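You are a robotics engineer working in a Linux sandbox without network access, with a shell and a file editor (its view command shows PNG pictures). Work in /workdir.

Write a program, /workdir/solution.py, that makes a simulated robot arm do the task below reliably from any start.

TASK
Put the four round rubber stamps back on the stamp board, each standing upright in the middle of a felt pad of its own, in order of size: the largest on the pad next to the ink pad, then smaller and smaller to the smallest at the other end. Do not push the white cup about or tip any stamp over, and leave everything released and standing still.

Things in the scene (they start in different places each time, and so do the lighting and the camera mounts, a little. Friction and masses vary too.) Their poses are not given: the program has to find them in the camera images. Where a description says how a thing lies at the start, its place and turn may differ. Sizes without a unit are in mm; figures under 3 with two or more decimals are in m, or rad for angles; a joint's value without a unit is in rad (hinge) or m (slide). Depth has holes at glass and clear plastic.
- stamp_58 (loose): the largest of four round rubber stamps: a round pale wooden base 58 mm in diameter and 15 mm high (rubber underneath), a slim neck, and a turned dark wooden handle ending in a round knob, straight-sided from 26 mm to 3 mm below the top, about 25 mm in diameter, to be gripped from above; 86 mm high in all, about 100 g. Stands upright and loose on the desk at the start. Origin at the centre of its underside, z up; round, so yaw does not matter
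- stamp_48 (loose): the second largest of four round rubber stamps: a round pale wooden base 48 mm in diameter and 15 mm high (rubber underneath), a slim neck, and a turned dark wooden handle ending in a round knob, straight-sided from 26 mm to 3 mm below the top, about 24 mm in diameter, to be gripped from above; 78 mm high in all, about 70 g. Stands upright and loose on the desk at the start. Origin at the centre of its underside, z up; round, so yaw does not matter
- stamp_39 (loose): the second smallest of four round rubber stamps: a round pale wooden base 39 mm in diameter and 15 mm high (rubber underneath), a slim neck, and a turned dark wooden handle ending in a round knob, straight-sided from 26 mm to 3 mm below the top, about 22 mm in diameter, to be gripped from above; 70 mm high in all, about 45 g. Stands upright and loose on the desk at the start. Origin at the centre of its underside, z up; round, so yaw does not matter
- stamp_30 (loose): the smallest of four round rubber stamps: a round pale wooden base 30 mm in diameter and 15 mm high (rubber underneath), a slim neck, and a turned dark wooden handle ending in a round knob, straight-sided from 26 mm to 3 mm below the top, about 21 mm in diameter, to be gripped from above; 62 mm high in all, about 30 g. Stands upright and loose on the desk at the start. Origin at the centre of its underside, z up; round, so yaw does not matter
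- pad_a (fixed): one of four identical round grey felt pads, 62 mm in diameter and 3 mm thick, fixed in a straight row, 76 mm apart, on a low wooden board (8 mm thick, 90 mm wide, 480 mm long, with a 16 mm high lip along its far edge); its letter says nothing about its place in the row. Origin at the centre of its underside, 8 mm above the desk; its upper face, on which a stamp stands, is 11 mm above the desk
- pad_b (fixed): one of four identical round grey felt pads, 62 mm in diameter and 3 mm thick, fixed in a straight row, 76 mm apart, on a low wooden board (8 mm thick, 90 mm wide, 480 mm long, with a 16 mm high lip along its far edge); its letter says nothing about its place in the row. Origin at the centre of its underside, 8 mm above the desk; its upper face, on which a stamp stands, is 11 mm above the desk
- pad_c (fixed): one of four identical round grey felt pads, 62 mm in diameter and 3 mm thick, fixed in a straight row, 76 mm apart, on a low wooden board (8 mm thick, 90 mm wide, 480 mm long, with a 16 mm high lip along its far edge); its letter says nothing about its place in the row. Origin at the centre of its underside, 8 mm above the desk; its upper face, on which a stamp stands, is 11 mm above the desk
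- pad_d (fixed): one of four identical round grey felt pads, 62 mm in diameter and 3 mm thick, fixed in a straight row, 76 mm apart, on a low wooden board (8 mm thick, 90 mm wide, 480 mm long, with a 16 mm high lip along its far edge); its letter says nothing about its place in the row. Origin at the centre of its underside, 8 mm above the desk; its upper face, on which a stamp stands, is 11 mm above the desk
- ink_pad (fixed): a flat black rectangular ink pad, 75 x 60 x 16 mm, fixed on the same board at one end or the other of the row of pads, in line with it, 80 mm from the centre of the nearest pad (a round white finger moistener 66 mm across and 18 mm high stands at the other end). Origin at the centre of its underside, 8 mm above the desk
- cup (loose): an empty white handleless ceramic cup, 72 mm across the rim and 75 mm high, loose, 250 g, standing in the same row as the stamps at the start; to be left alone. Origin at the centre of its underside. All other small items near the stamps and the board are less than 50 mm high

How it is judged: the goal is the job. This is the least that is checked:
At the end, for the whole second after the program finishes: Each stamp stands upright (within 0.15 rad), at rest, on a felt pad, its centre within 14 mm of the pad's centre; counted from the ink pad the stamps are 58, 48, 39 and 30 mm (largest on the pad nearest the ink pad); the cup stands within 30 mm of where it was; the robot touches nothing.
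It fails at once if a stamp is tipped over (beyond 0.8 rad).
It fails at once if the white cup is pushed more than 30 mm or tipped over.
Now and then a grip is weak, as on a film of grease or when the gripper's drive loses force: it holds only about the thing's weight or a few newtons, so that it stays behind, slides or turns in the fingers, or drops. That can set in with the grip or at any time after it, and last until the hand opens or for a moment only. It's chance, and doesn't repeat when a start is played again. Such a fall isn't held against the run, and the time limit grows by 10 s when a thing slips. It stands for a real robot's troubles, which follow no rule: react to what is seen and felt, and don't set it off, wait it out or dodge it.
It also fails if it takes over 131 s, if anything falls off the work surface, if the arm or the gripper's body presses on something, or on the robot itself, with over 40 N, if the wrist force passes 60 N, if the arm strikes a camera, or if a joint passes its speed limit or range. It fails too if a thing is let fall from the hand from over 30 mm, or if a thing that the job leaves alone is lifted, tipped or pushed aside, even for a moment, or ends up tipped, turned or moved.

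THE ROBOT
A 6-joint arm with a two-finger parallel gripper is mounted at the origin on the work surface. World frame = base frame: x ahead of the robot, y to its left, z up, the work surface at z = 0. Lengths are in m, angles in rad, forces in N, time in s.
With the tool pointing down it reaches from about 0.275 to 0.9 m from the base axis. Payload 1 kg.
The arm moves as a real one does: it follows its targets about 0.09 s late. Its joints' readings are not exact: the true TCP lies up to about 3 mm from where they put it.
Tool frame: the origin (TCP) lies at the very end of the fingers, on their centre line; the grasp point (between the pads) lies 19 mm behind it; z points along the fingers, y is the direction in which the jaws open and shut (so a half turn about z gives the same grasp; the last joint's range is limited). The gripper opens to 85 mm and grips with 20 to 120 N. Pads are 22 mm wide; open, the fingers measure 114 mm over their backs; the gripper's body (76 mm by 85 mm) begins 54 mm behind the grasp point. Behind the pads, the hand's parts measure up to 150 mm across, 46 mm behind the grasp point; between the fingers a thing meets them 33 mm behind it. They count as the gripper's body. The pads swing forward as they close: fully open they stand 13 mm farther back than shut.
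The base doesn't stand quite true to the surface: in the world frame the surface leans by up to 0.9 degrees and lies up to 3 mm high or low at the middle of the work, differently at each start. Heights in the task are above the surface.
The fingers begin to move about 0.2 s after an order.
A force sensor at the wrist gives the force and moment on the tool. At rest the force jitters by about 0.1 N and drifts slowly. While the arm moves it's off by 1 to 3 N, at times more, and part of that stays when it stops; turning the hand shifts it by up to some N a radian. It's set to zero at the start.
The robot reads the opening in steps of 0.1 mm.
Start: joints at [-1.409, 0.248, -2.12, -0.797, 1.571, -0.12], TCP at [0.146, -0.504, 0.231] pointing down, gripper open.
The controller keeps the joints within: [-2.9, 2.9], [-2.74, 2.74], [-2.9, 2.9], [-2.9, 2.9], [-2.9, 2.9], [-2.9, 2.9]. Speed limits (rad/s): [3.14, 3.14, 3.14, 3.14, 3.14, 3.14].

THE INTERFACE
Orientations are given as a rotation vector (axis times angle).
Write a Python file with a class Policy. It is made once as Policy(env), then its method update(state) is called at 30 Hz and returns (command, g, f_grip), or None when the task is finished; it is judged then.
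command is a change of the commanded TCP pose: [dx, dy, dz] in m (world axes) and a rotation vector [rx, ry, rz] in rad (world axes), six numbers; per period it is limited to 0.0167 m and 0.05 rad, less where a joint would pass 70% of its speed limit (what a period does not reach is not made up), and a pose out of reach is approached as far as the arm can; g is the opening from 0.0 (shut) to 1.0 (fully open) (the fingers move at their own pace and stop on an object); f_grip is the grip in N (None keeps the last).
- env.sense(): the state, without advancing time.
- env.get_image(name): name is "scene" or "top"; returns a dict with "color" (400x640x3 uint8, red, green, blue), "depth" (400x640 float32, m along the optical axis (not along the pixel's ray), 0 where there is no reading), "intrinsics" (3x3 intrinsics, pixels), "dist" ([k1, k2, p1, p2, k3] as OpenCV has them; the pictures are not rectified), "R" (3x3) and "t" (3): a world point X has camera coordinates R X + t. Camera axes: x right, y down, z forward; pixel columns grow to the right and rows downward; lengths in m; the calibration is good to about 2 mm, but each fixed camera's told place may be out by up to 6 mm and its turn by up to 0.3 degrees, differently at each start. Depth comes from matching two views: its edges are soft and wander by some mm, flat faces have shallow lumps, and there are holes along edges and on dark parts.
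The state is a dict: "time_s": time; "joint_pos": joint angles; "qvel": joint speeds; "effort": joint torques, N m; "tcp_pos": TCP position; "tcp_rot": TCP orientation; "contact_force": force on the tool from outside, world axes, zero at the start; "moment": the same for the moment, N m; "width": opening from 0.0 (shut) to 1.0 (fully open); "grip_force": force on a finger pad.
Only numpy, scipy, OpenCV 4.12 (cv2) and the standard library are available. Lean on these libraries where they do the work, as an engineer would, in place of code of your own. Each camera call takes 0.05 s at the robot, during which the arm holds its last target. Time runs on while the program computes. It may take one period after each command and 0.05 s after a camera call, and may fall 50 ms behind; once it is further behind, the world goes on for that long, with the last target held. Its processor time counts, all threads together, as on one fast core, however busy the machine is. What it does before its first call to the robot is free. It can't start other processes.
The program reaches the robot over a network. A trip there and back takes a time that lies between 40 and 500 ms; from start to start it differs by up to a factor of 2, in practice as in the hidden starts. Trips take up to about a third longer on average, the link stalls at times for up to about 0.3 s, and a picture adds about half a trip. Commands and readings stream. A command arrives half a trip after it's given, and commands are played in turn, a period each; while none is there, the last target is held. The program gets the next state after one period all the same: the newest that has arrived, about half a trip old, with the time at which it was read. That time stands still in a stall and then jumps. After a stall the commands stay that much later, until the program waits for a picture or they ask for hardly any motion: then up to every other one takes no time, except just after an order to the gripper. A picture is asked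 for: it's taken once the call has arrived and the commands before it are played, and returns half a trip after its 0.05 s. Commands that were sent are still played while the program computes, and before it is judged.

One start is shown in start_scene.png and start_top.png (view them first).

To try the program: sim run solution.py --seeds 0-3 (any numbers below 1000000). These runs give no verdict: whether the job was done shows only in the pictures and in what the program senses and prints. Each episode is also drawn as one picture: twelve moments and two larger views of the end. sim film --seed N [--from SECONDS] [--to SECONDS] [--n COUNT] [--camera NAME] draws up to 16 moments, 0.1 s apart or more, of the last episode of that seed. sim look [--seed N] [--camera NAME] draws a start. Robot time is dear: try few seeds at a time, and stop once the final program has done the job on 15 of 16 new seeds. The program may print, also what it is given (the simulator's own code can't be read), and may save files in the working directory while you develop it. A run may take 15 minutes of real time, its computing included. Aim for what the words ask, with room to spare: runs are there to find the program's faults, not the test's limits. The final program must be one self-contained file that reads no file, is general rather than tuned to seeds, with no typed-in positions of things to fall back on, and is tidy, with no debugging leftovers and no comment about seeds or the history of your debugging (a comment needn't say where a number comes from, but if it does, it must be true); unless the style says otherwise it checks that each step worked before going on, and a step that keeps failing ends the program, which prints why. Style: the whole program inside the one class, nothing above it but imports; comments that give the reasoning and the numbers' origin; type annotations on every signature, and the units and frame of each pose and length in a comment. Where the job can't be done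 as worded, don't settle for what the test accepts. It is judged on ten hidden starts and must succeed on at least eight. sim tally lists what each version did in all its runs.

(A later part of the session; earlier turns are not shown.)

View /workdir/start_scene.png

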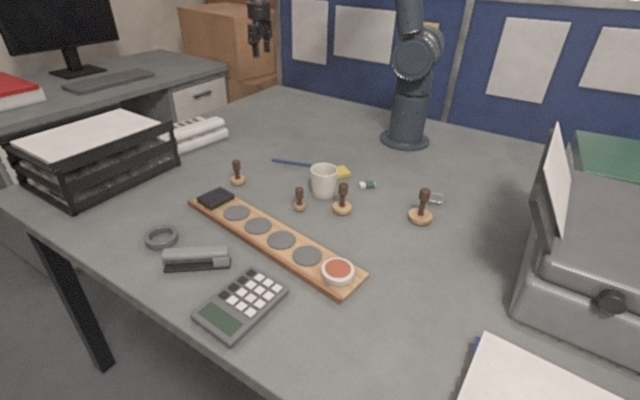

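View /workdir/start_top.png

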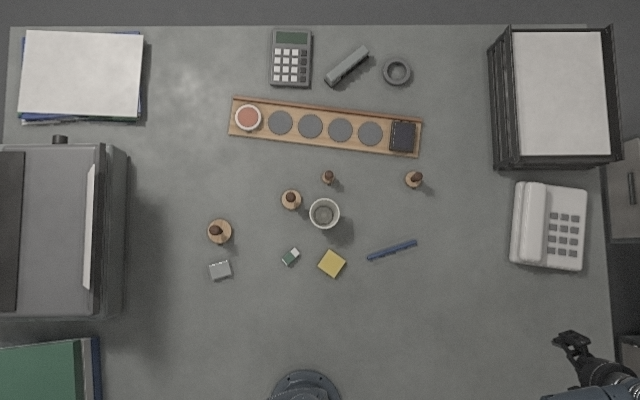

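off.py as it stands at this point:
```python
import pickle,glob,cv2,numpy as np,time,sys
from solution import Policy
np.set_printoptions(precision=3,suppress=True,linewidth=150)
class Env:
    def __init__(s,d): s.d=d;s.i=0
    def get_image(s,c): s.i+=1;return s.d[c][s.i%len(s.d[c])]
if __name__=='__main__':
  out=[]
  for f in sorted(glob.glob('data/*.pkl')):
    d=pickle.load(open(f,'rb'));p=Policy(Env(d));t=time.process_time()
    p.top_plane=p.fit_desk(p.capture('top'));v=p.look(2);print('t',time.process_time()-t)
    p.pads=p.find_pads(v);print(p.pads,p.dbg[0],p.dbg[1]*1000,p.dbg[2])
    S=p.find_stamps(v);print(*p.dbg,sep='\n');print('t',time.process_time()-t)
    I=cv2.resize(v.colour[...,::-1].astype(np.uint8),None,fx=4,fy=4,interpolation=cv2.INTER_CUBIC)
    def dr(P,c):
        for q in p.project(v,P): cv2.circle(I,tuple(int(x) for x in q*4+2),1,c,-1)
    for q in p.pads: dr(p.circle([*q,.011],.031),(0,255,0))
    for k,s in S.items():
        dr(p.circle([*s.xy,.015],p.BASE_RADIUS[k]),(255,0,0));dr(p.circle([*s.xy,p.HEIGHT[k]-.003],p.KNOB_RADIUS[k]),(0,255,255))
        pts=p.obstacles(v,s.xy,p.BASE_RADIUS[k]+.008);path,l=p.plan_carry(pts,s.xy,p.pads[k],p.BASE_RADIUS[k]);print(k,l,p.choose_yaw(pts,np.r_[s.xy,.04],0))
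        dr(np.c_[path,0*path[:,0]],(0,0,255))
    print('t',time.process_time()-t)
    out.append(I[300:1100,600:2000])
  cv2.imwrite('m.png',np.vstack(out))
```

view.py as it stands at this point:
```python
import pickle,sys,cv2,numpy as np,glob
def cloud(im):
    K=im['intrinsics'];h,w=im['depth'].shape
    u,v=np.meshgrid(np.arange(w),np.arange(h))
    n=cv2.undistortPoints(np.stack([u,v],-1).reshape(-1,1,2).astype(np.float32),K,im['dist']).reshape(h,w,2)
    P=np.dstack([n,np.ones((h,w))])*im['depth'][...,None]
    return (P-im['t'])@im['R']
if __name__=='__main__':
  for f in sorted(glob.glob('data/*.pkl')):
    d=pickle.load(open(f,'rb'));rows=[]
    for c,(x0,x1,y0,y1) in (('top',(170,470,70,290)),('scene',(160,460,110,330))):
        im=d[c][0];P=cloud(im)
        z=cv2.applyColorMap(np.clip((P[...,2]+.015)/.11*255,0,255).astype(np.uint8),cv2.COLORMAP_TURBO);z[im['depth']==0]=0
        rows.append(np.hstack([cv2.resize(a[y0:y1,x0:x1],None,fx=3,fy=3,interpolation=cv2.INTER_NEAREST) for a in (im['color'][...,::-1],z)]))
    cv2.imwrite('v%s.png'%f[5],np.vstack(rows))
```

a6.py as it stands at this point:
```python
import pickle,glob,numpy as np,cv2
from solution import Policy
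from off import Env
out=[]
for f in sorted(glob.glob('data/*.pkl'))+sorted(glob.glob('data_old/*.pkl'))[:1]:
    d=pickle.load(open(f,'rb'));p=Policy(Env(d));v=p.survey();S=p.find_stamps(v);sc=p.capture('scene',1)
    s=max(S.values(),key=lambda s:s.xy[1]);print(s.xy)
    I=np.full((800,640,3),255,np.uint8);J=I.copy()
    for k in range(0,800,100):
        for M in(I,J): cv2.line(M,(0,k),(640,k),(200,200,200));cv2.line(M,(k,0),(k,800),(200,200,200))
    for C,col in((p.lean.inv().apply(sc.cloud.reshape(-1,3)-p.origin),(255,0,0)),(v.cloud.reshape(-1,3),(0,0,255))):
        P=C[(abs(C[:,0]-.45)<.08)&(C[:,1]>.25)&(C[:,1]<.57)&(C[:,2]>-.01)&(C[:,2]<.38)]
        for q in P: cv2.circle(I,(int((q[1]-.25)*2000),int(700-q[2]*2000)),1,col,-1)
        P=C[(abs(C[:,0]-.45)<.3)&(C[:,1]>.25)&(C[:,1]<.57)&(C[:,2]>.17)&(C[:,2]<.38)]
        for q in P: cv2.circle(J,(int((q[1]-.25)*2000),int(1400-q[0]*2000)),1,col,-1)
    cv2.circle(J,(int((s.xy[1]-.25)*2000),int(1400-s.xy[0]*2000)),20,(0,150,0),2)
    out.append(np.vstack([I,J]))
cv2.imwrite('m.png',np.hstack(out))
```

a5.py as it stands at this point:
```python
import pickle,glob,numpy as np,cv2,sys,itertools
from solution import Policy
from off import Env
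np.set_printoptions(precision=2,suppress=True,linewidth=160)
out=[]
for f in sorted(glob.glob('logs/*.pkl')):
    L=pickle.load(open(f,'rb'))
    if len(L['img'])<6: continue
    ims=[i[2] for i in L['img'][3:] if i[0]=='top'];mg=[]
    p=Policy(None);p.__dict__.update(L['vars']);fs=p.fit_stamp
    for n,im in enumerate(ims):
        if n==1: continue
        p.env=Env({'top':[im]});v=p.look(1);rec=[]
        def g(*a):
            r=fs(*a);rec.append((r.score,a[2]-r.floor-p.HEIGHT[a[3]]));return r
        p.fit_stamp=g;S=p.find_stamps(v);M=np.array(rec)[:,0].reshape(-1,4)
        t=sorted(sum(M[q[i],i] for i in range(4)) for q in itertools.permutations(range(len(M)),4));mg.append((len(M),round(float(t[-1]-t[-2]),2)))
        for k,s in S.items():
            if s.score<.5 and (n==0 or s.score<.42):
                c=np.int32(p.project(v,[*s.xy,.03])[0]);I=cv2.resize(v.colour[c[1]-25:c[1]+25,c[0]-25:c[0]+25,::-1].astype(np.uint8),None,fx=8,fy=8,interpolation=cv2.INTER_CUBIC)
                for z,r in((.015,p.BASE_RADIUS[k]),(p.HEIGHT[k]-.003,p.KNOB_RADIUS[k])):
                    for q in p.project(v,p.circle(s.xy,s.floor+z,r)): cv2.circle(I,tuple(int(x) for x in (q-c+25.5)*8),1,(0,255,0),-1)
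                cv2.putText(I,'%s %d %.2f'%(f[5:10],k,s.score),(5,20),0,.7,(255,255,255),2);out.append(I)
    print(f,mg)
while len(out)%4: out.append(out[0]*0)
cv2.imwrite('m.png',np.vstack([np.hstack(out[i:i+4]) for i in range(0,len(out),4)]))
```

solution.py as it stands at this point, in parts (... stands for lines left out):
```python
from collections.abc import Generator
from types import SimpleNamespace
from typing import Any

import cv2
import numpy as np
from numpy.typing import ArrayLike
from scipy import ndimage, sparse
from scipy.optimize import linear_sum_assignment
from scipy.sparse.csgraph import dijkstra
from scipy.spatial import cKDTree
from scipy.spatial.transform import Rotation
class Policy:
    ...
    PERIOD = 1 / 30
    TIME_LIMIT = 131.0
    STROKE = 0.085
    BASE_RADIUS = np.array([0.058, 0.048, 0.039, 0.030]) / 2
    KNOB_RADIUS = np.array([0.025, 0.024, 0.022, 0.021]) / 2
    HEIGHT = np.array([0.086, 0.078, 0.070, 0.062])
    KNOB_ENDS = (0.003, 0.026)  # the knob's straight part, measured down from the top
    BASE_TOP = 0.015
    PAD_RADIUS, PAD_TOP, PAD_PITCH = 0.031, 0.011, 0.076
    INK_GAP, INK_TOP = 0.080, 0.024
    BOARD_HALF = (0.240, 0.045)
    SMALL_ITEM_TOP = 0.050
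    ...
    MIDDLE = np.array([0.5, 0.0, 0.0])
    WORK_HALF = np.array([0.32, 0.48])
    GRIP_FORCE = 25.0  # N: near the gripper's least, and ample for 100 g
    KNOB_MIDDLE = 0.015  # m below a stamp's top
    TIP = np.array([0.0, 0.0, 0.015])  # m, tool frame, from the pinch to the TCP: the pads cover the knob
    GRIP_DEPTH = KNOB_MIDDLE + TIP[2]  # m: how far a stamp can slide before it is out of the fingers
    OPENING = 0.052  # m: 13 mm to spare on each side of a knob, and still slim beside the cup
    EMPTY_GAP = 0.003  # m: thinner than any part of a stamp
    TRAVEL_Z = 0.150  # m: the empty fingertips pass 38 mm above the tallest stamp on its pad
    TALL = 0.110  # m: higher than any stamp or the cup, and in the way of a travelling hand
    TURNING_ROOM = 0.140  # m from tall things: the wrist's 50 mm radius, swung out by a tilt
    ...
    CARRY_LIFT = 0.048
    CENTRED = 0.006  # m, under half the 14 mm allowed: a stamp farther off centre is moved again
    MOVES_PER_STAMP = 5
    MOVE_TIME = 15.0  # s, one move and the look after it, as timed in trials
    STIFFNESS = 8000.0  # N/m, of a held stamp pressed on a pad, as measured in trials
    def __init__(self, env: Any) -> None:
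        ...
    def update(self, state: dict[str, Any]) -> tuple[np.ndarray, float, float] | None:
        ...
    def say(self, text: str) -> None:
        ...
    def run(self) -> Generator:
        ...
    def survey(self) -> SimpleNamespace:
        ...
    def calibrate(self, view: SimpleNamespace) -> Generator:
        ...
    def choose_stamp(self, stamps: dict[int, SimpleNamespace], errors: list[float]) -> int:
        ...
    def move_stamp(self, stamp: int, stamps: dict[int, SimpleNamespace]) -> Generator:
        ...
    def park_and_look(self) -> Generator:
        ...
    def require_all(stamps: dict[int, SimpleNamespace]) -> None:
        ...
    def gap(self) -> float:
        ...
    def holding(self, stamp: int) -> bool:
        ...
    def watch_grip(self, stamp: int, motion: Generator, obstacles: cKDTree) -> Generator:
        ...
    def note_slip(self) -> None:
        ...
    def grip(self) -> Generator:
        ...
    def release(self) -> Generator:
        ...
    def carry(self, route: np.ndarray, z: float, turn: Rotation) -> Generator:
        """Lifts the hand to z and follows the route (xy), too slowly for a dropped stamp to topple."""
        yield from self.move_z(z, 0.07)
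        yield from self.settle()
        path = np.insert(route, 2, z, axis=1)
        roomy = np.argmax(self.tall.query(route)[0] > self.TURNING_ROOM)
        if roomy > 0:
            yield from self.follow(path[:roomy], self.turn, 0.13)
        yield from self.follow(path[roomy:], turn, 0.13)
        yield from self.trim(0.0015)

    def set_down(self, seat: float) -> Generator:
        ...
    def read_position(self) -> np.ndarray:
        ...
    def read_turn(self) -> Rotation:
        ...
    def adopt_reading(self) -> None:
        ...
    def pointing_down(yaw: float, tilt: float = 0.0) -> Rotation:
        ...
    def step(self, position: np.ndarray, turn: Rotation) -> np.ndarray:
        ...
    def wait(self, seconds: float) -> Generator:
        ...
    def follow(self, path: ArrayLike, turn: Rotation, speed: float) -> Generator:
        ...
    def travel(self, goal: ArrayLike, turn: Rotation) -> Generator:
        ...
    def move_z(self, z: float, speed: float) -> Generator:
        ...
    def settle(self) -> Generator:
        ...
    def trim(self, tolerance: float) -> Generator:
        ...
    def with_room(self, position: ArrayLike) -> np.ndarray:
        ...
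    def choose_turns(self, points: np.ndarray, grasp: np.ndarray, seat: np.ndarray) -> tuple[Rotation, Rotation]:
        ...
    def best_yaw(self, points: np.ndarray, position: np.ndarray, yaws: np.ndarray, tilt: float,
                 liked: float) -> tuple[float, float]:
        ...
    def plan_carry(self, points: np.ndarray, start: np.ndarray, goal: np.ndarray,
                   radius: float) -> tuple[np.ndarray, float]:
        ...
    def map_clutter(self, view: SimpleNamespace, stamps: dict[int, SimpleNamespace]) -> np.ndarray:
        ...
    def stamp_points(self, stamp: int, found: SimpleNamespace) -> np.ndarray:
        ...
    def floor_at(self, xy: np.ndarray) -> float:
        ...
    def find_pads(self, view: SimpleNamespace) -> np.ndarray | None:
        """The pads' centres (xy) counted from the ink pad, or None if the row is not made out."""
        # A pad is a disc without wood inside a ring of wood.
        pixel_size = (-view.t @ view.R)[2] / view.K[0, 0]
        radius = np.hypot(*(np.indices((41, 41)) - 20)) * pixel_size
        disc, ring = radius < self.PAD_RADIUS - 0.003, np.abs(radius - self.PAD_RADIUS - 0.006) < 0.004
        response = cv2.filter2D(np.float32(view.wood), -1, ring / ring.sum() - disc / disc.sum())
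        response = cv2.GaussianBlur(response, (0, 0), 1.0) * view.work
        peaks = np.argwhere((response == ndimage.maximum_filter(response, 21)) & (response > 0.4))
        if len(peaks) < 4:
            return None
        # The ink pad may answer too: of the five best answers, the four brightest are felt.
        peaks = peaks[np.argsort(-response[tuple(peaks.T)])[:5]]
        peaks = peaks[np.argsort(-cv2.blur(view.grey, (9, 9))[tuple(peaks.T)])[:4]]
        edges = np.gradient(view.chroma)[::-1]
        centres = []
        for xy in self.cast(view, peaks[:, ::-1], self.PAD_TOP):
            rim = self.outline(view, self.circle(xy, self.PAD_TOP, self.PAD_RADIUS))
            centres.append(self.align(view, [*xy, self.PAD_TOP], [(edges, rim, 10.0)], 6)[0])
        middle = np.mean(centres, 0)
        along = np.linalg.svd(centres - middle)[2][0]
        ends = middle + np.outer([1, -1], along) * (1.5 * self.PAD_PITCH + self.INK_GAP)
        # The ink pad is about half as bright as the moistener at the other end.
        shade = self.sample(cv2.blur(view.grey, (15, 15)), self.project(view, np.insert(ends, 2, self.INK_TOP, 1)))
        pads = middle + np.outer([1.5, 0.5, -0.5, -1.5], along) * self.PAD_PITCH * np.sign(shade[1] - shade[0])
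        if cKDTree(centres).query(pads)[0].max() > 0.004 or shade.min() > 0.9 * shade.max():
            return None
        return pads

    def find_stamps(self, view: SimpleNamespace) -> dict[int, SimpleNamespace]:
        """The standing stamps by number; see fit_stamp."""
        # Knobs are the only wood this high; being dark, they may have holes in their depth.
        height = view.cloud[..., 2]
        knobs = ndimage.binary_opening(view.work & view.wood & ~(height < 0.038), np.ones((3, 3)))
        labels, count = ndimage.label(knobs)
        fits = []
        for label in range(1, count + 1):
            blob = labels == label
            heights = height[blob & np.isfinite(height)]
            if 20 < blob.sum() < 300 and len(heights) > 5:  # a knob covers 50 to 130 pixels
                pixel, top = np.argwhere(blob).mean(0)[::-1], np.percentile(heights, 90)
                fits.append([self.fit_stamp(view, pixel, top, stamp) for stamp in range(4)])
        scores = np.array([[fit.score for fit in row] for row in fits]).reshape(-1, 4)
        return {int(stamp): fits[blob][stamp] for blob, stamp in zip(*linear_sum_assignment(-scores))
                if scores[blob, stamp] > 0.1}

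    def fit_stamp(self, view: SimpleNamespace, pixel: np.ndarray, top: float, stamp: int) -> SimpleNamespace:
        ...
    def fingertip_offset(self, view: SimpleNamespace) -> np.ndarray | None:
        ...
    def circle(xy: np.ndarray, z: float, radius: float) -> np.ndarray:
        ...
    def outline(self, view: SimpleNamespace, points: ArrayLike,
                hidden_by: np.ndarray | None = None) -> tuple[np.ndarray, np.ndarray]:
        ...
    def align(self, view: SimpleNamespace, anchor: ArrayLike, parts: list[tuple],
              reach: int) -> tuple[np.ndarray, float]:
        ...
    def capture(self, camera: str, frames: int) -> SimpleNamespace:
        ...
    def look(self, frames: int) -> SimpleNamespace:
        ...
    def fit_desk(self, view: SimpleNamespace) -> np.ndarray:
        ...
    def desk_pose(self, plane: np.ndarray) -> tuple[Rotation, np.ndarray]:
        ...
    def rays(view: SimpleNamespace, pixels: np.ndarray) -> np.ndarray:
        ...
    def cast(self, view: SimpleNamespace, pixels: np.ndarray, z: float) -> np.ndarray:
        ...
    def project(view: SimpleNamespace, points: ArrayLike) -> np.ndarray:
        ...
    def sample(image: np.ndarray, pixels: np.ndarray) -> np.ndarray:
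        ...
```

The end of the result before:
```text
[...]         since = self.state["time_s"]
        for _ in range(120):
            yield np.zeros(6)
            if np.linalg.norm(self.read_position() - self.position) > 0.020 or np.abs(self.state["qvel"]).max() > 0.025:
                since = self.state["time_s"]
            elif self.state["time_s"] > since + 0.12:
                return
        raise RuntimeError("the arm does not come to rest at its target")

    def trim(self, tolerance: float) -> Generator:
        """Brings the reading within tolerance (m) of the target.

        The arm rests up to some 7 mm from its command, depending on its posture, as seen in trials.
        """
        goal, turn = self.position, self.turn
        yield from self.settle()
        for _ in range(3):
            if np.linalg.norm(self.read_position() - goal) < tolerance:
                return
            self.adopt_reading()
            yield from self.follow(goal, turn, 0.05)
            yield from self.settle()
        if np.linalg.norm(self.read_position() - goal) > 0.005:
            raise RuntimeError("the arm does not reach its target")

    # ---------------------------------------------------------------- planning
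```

```bash
cd /workdir; sed -i 's/follows the route (xy), too slowly for a dropped stamp to topple\./follows the route (xy), slowly, to give a dropped stamp little to tip it./' solution.py; awk 'length>120' solution.py; sim run solution.py --seeds 200-207 | grep -v "drawn" | awk '/distance from/{last=$0;next} /done|giving/{print last} {print}'
```

```text
seed 200: ran (78.01 s, 0.42 s of it while the program computed)
  peaks (forces smoothed over 0.04 s; joint_speed as a share of its limit): {'wrist_N': 11.87, 'joint_speed': 0.4}
  printed:
      3.6 s: the camera sees the fingers [-6.  -4.8] mm from their reading
     24.6 s: the grip fell to 2 N: putting the stamp down to grip it afresh
     76.7 s: distance from the pads' centres, largest stamp first (mm): 0.6, 2.7, 1.4, 2.7
     76.7 s: done
seed 201: ran (85.75 s, 1.02 s of it while the program computed)
  peaks (forces smoothed over 0.04 s; joint_speed as a share of its limit): {'wrist_N': 12.56, 'joint_speed': 0.37}
  printed:
      3.6 s: the camera sees the fingers [-1.6  1.2] mm from their reading
      8.0 s: the grip fell to 3 N: putting the stamp down to grip it afresh
     62.8 s: the grip fell to 1 N: putting the stamp down to grip it afresh
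     84.4 s: distance from the pads' centres, largest stamp first (mm): 0.5, 1.4, 2.3, 1.2
     84.4 s: done
seed 202: ran (80.98 s, 0.68 s of it while the program computed)
  peaks (forces smoothed over 0.04 s; joint_speed as a share of its limit): {'wrist_N': 10.98, 'joint_speed': 0.41}
  printed:
      3.8 s: the camera sees the fingers [ 1.9 -6. ] mm from their reading
      8.2 s: the grip fell to 7 N: putting the stamp down to grip it afresh
     79.6 s: distance from the pads' centres, largest stamp first (mm): 2.1, 1.7, 2.2, 3.9
     79.6 s: done
seed 203: ran (70.56 s, 0.45 s of it while the program computed)
  peaks (forces smoothed over 0.04 s; joint_speed as a share of its limit): {'wrist_N': 11.42, 'joint_speed': 0.45}
  printed:
      3.9 s: the camera sees the fingers [-3.2  6.7] mm from their reading
     69.2 s: distance from the pads' centres, largest stamp first (mm): 1.2, 1.5, 2.0, 3.6
     69.2 s: done
seed 204: ran (67.49 s, 0.57 s of it while the program computed)
  peaks (forces smoothed over 0.04 s; joint_speed as a share of its limit): {'wrist_N': 11.81, 'joint_speed': 0.45}
  printed:
      3.7 s: the camera sees the fingers [ 4.2 -7.2] mm from their reading
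     66.1 s: distance from the pads' centres, largest stamp first (mm): 0.7, 2.2, 3.3, 3.9
     66.1 s: done
seed 205: ran (75.23 s, 0.88 s of it while the program computed)
  peaks (forces smoothed over 0.04 s; joint_speed as a share of its limit): {'wrist_N': 17.86, 'joint_speed': 0.62}
  printed:
      4.0 s: the camera sees the fingers [-1.9 -0.6] mm from their reading
     24.6 s: the grip fell to 10 N: putting the stamp down to grip it afresh
     73.9 s: distance from the pads' centres, largest stamp first (mm): 1.2, 2.9, 1.5, 0.8
     73.9 s: done
seed 206: ran (66.97 s, 0.8 s of it while the program computed)
  peaks (forces smoothed over 0.04 s; joint_speed as a share of its limit): {'wrist_N': 11.0, 'joint_speed': 0.47}
  printed:
      3.9 s: the camera sees the fingers [-3.1 -0.3] mm from their reading
     65.6 s: distance from the pads' centres, largest stamp first (mm): 1.8, 2.2, 3.0, 3.0
     65.6 s: done
seed 207: ran (72.84 s, 0.67 s of it while the program computed)
  peaks (forces smoothed over 0.04 s; joint_speed as a share of its limit): {'wrist_N': 13.0, 'joint_speed': 0.38}
  printed:
      3.8 s: the camera sees the fingers [-6.7 -2.7] mm from their reading
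     71.5 s: distance from the pads' centres, largest stamp first (mm): 1.2, 1.1, 1.7, 0.2
     71.5 s: done
8 run
```

```bash
cd /workdir; sim run solution.py --seeds 208-215 | grep -v "drawn" | awk '/distance from/{last=$0;next} /done|giving/{print last} {print}'; sim tally; ls pics | grep _2[01]
```

```text
seed 208: ran (68.28 s, 0.68 s of it while the program computed)
  peaks (forces smoothed over 0.04 s; joint_speed as a share of its limit): {'wrist_N': 12.81, 'joint_speed': 0.47}
  printed:
      3.5 s: the camera sees the fingers [-3.3 -1.6] mm from their reading
     66.9 s: distance from the pads' centres, largest stamp first (mm): 2.6, 5.2, 1.7, 3.4
     66.9 s: done
seed 209: ran (72.58 s, 0.75 s of it while the program computed)
  peaks (forces smoothed over 0.04 s; joint_speed as a share of its limit): {'wrist_N': 12.53, 'joint_speed': 0.45}
  printed:
      3.9 s: the camera sees the fingers [-0.6 -8.9] mm from their reading
     71.2 s: distance from the pads' centres, largest stamp first (mm): 1.0, 0.8, 1.0, 2.4
     71.2 s: done
seed 210: ran (3.54 s, 0.68 s of it while the program computed)
  peaks (forces smoothed over 0.04 s; joint_speed as a share of its limit): {'wrist_N': 0.04, 'joint_speed': 0.0}
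  printed:
     71.2 s: distance from the pads' centres, largest stamp first (mm): 1.0, 0.8, 1.0, 2.4
      0.0 s: giving up: no row of four felt pads with an ink pad at one end was found
seed 211: ran (72.89 s, 0.56 s of it while the program computed)
  peaks (forces smoothed over 0.04 s; joint_speed as a share of its limit): {'wrist_N': 11.6, 'joint_speed': 0.44}
  printed:
      3.8 s: the camera sees the fingers [-5.3 -5.9] mm from their reading
     71.5 s: distance from the pads' centres, largest stamp first (mm): 0.4, 1.2, 3.1, 1.1
     71.5 s: done
seed 212: ran (77.91 s, 0.54 s of it while the program computed)
  peaks (forces smoothed over 0.04 s; joint_speed as a share of its limit): {'wrist_N': 10.18, 'joint_speed': 0.38}
  printed:
      3.6 s: the camera sees the fingers [-0.7 -3.6] mm from their reading
     56.3 s: the grip fell to 1 N: putting the stamp down to grip it afresh
     76.5 s: distance from the pads' centres, largest stamp first (mm): 0.3, 2.5, 2.5, 4.3
     76.5 s: done
seed 213: ran (94.53 s, 0.6 s of it while the program computed)
  peaks (forces smoothed over 0.04 s; joint_speed as a share of its limit): {'wrist_N': 10.88, 'joint_speed': 0.46}
  printed:
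      3.6 s: the camera sees the fingers [-6.6  3.1] mm from their reading
     38.1 s: the grip fell to 2 N: putting the stamp down to grip it afresh
     66.2 s: the grip fell to 9 N: putting the stamp down to grip it afresh
     93.2 s: distance from the pads' centres, largest stamp first (mm): 1.1, 3.4, 3.6, 2.3
     93.2 s: done
seed 214: ran (77.48 s, 0.62 s of it while the program computed)
  peaks (forces smoothed over 0.04 s; joint_speed as a share of its limit): {'wrist_N': 9.78, 'joint_speed': 0.42}
  printed:
      3.7 s: the camera sees the fingers [-3.6 -7.7] mm from their reading
     40.2 s: the grip fell to 1 N: putting the stamp down to grip it afresh
     76.1 s: distance from the pads' centres, largest stamp first (mm): 0.3, 0.4, 1.4, 1.1
     76.1 s: done
seed 215: ran (70.84 s, 0.38 s of it while the program computed)
  peaks (forces smoothed over 0.04 s; joint_speed as a share of its limit): {'wrist_N': 9.87, 'joint_speed': 0.37}
  printed:
      3.4 s: the camera sees the fingers [-3.1  1. ] mm from their reading
     69.5 s: distance from the pads' centres, largest stamp first (mm): 1.8, 0.6, 2.1, 3.7
     69.5 s: done
8 run
version 1, cap.py: 2 runs, on seeds 0-1; peak wrist force 0 N, highest fall 0 mm, largest shift of a thing to be left alone 0 mm
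version 2, dbg.py: 1 runs, on seeds 0; peak wrist force 16 N, highest fall 0 mm, largest shift of a thing to be left alone 0 mm
version 3, dbg.py: 4 runs, on seeds 1-4; peak wrist force 4 N, highest fall 0 mm, largest shift of a thing to be left alone 0 mm
version 4, dbg.py: 4 runs, on seeds 1-4; peak wrist force 15 N, highest fall 0 mm, largest shift of a thing to be left alone 0 mm
version 5, dbg_inj.py: 2 runs, on seeds 5-6; peak wrist force 24 N, highest fall 1 mm, largest shift of a thing to be left alone 0 mm
version 6, solution.py: 4 runs, on seeds 100-103; peak wrist force 46 N, highest fall 0 mm, largest shift of a thing to be left alone 0 mm
version 7, cap.py: 2 runs, on seeds 100,102; peak wrist force 1 N, highest fall 0 mm, largest shift of a thing to be left alone 0 mm
version 8, dbg.py: 2 runs, on seeds 100,102; peak wrist force 13 N, highest fall 0 mm, largest shift of a thing to be left alone 0 mm
version 9, solution.py as it stands: 16 runs, on seeds 200-215; peak wrist force 18 N, highest fall 0 mm, largest shift of a thing to be left alone 0 mm
film_20_100.png
film_21_102.png
film_29_200.png
film_29_201.png
film_29_202.png
film_29_203.png
film_29_204.png
film_29_205.png
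film_29_206.png
film_29_207.png
film_37_208.png
film_37_209.png
film_37_211.png
film_37_212.png
film_37_213.png
film_37_214.png
film_37_215.png
```

```bash
cd /workdir; sim look --seed 210 --camera top; python3 - <<'E'
import cv2,glob,numpy as np
F=sorted(glob.glob('pics/film_29_*')+glob.glob('pics/film_37_*'));o=[]
for f in F:
    I=cv2.imread(f)[675+130:675+360,620:1120].copy();cv2.putText(I,f[-7:-4],(5,20),0,.7,(0,255,255),2);o.append(I)
o.append(o[0]*0)
cv2.imwrite('m.png',np.vstack([np.hstack(o[i:i+4]) for i in range(0,16,4)]))
L=max(glob.glob('pics/look_*'),key=lambda f:int(f[10:-4]));cv2.imwrite('v0.png',cv2.resize(cv2.imread(L),None,fx=2.5,fy=2.5,interpolation=cv2.INTER_CUBIC));print(L)
E
```

View /workdir/m.png

View /workdir/v0.png

```text
picture: /workdir/pics/look_13.png
pics/look_13.png
```

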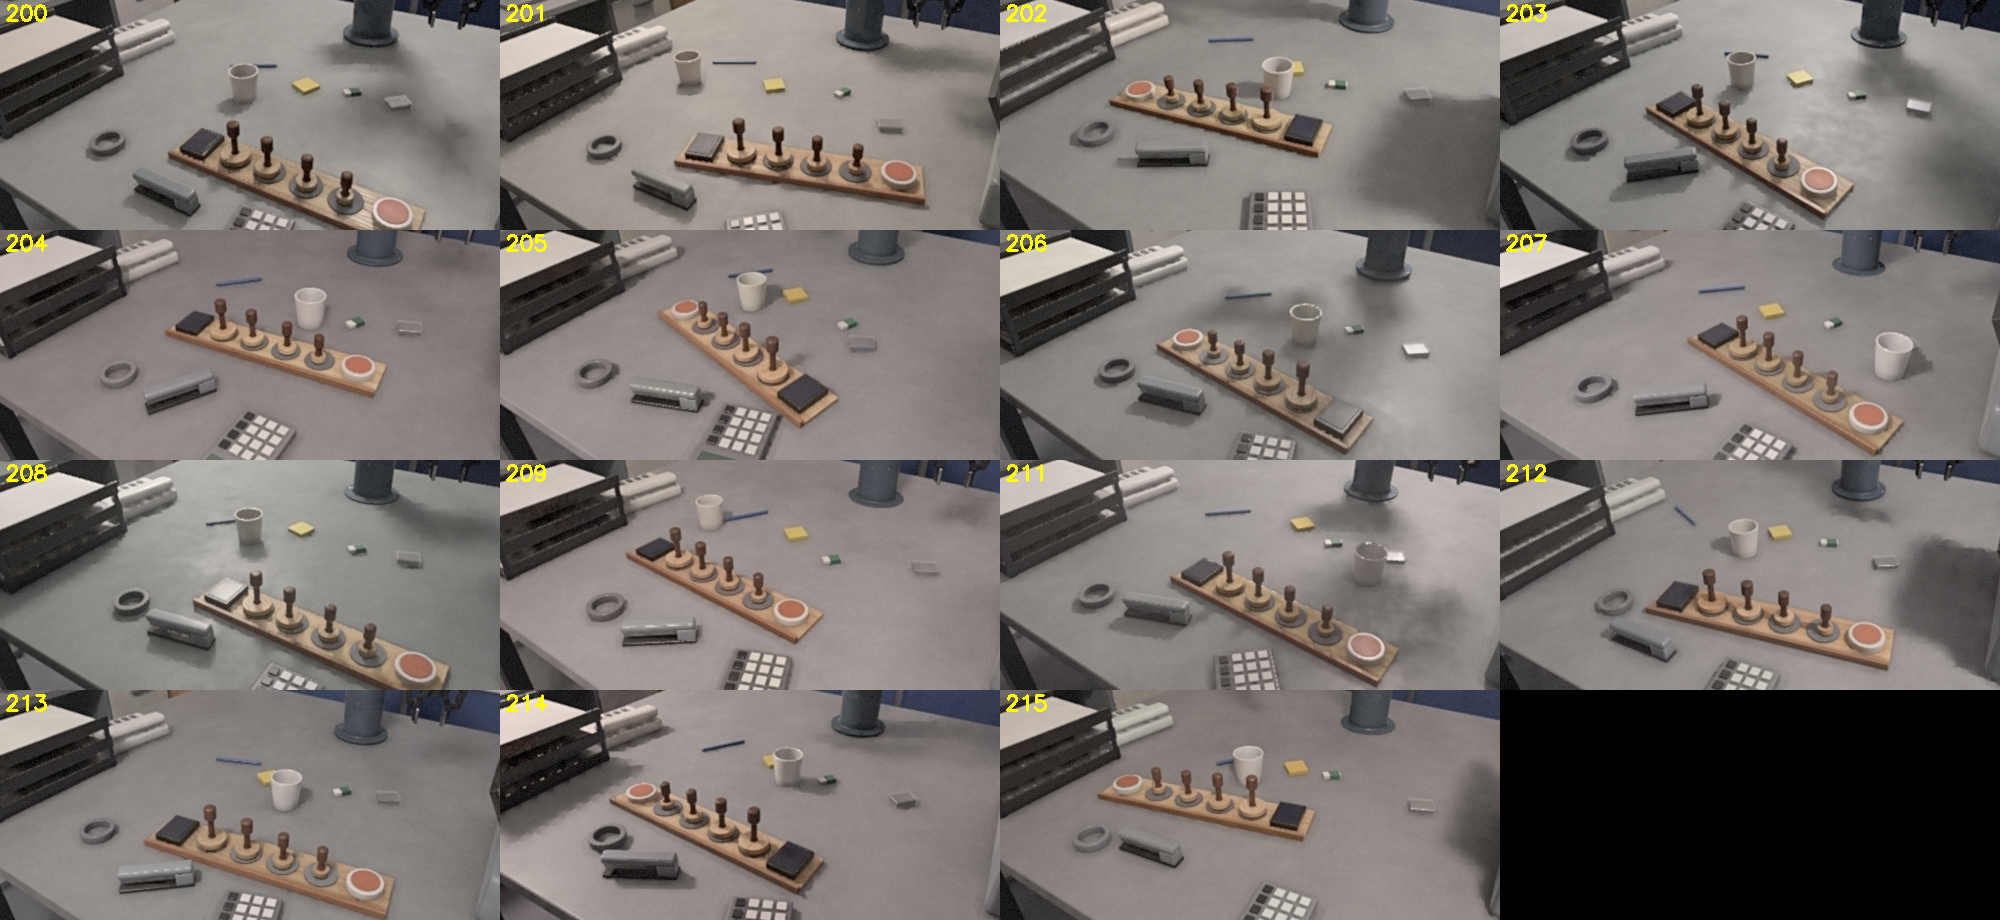

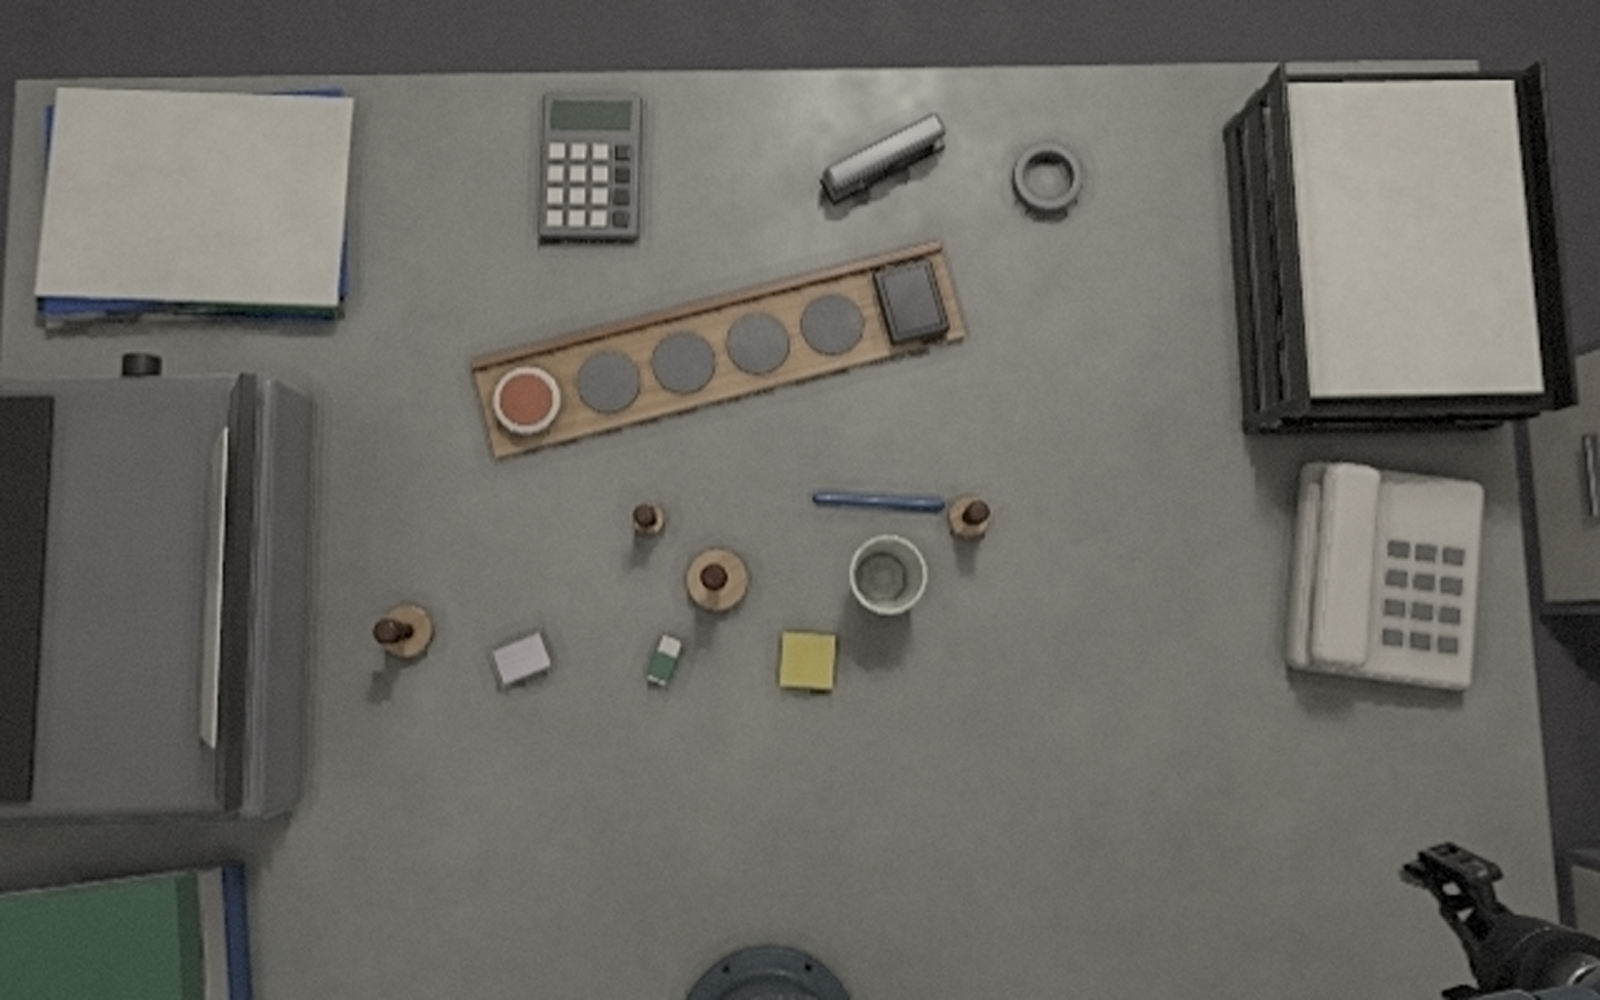

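```bash
cd /workdir; cp solution.py v9.py; for s in $(seq 300 359); do sim look --seed $s --camera top >/dev/null; done
python3 - <<'E'
s=open('solution.py').read()
i=s.index("        if len(peaks) < 4:\n            return None");j=s.index("    def find_stamps")
s=s[:i]+'''        edges = np.gradient(view.chroma)[::-1]
        centres = []
        for peak in peaks[np.argsort(-response[tuple(peaks.T)])[:6]]:
            xy = self.cast(view, peak[::-1], self.PAD_TOP)[0]
            rim = self.outline(view, self.circle(xy, self.PAD_TOP, self.PAD_RADIUS))
            centres.append(self.align(view, [*xy, self.PAD_TOP], [(edges, rim, 10.0)], 6)[0])
        # The ink pad answers too, and under glare it is as bright as felt. So the row is told by hue:
        # the right four have the moistener's orange sponge beyond one end and no colour beyond the other.
        redness = cv2.blur(view.chroma, (9, 9))
        best, most = None, 0.2  # sample pictures have a contrast of 0.4 or more
        for four in combinations(centres, 4):
            middle = np.mean(four, 0)
            along = np.linalg.svd(four - middle)[2][0]
            pads = middle + np.outer([1.5, 0.5, -0.5, -1.5], along) * self.PAD_PITCH
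            ends = pads[[0, 3]] + np.outer([1, -1], along) * self.INK_GAP
            first, last = self.sample(redness, self.project(view, np.insert(ends, 2, self.INK_TOP, axis=1)))
            if cKDTree(four).query(pads)[0].max() < 0.004 and abs(last - first) > most:
                best, most = (pads if first < last else pads[::-1]), abs(last - first)
        return best

'''+s[j:]
s=s.replace("from types import","from itertools import combinations\nfrom types import")
open('cand.py','w').write(s)
E
cat > a8.py <<'E'
import pickle,glob,numpy as np,cv2
import v9,cand
from off import Env
base=pickle.load(open(sorted(glob.glob('data_old/*'))[1],'rb'))['top'][0]
from view import cloud
def flat(im,scale):
    u,v=np.meshgrid(np.arange(640),np.arange(400));K=im['intrinsics'];r=np.dstack([(u-K[0,2])/K[0,0],(v-K[1,2])/K[0,0],np.ones_like(u)])@im['R']
    return np.float32(-(-im['t']@im['R'])[2]/r[...,2])
def run(M,im,plane=None):
    p=M.Policy(Env({'top':[im]}));p.top_plane=np.zeros(3) if plane is None else plane;v=p.look(1);return p,v,p.find_pads(v)
for f in sorted(glob.glob('logs/*.pkl')):
    L=pickle.load(open(f,'rb'));a,b=(run(M,L['img'][2][2],L['vars']['top_plane'])[2] for M in(v9,cand));print('%.1e'%abs(a-b).max(),end=' ')
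print();C=[];bad=[];out=[]
for f in sorted(glob.glob('pics/look_*'),key=lambda f:int(f[10:-4])):
    r={}
    for M in(v9,cand):
        for dz in(0,.02,-.02):   # these pictures come without calibration: allow for the camera's height
            im=dict(base,color=cv2.imread(f)[...,::-1].copy(),t=base['t']+[0,0,dz]);im['depth']=flat(im,1)
            r[M]=run(M,im)
            if r[M][2] is not None: break
    p,v,b=r[cand];a=r[v9][2]
    if b is not None:
        e=b[[0,3]]+np.outer([1,-1],(b[0]-b[3])/.228)*.08;px=p.project(v,np.insert(e,2,.024,axis=1));c=p.sample(cv2.blur(v.chroma,(9,9)),px);C.append(c[1]-c[0])
        q=np.int32(px[0]);out.append(cv2.resize(v.colour[q[1]-22:q[1]+22,q[0]-22:q[0]+22,::-1].astype(np.uint8),(110,110)))
    if a is None or b is None or abs(a-b).max()>.003: print(f,'old',None if a is None else 'differs','new',b is not None)
print(len(C),np.sort(C).round(2)[:8])
while len(out)%13: out.append(out[0]*0)
cv2.imwrite('m.png',np.vstack([np.hstack(out[i:i+13]) for i in range(0,len(out),13)]))
E
python3 a8.py
```

View /workdir/m.png

```text
1.1e-16 0.0e+00 0.0e+00 0.0e+00 0.0e+00 0.0e+00 0.0e+00 0.0e+00 1.1e-16 2.8e-17 0.0e+00 0.0e+00 2.8e-17 
pics/look_13.png old None new True
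pics/look_14.png old None new False
pics/look_17.png old None new True
pics/look_40.png old None new True
pics/look_61.png old None new True
pics/look_71.png old None new True
72 [0.27 0.29 0.3  0.31 0.31 0.31 0.31 0.31]
```

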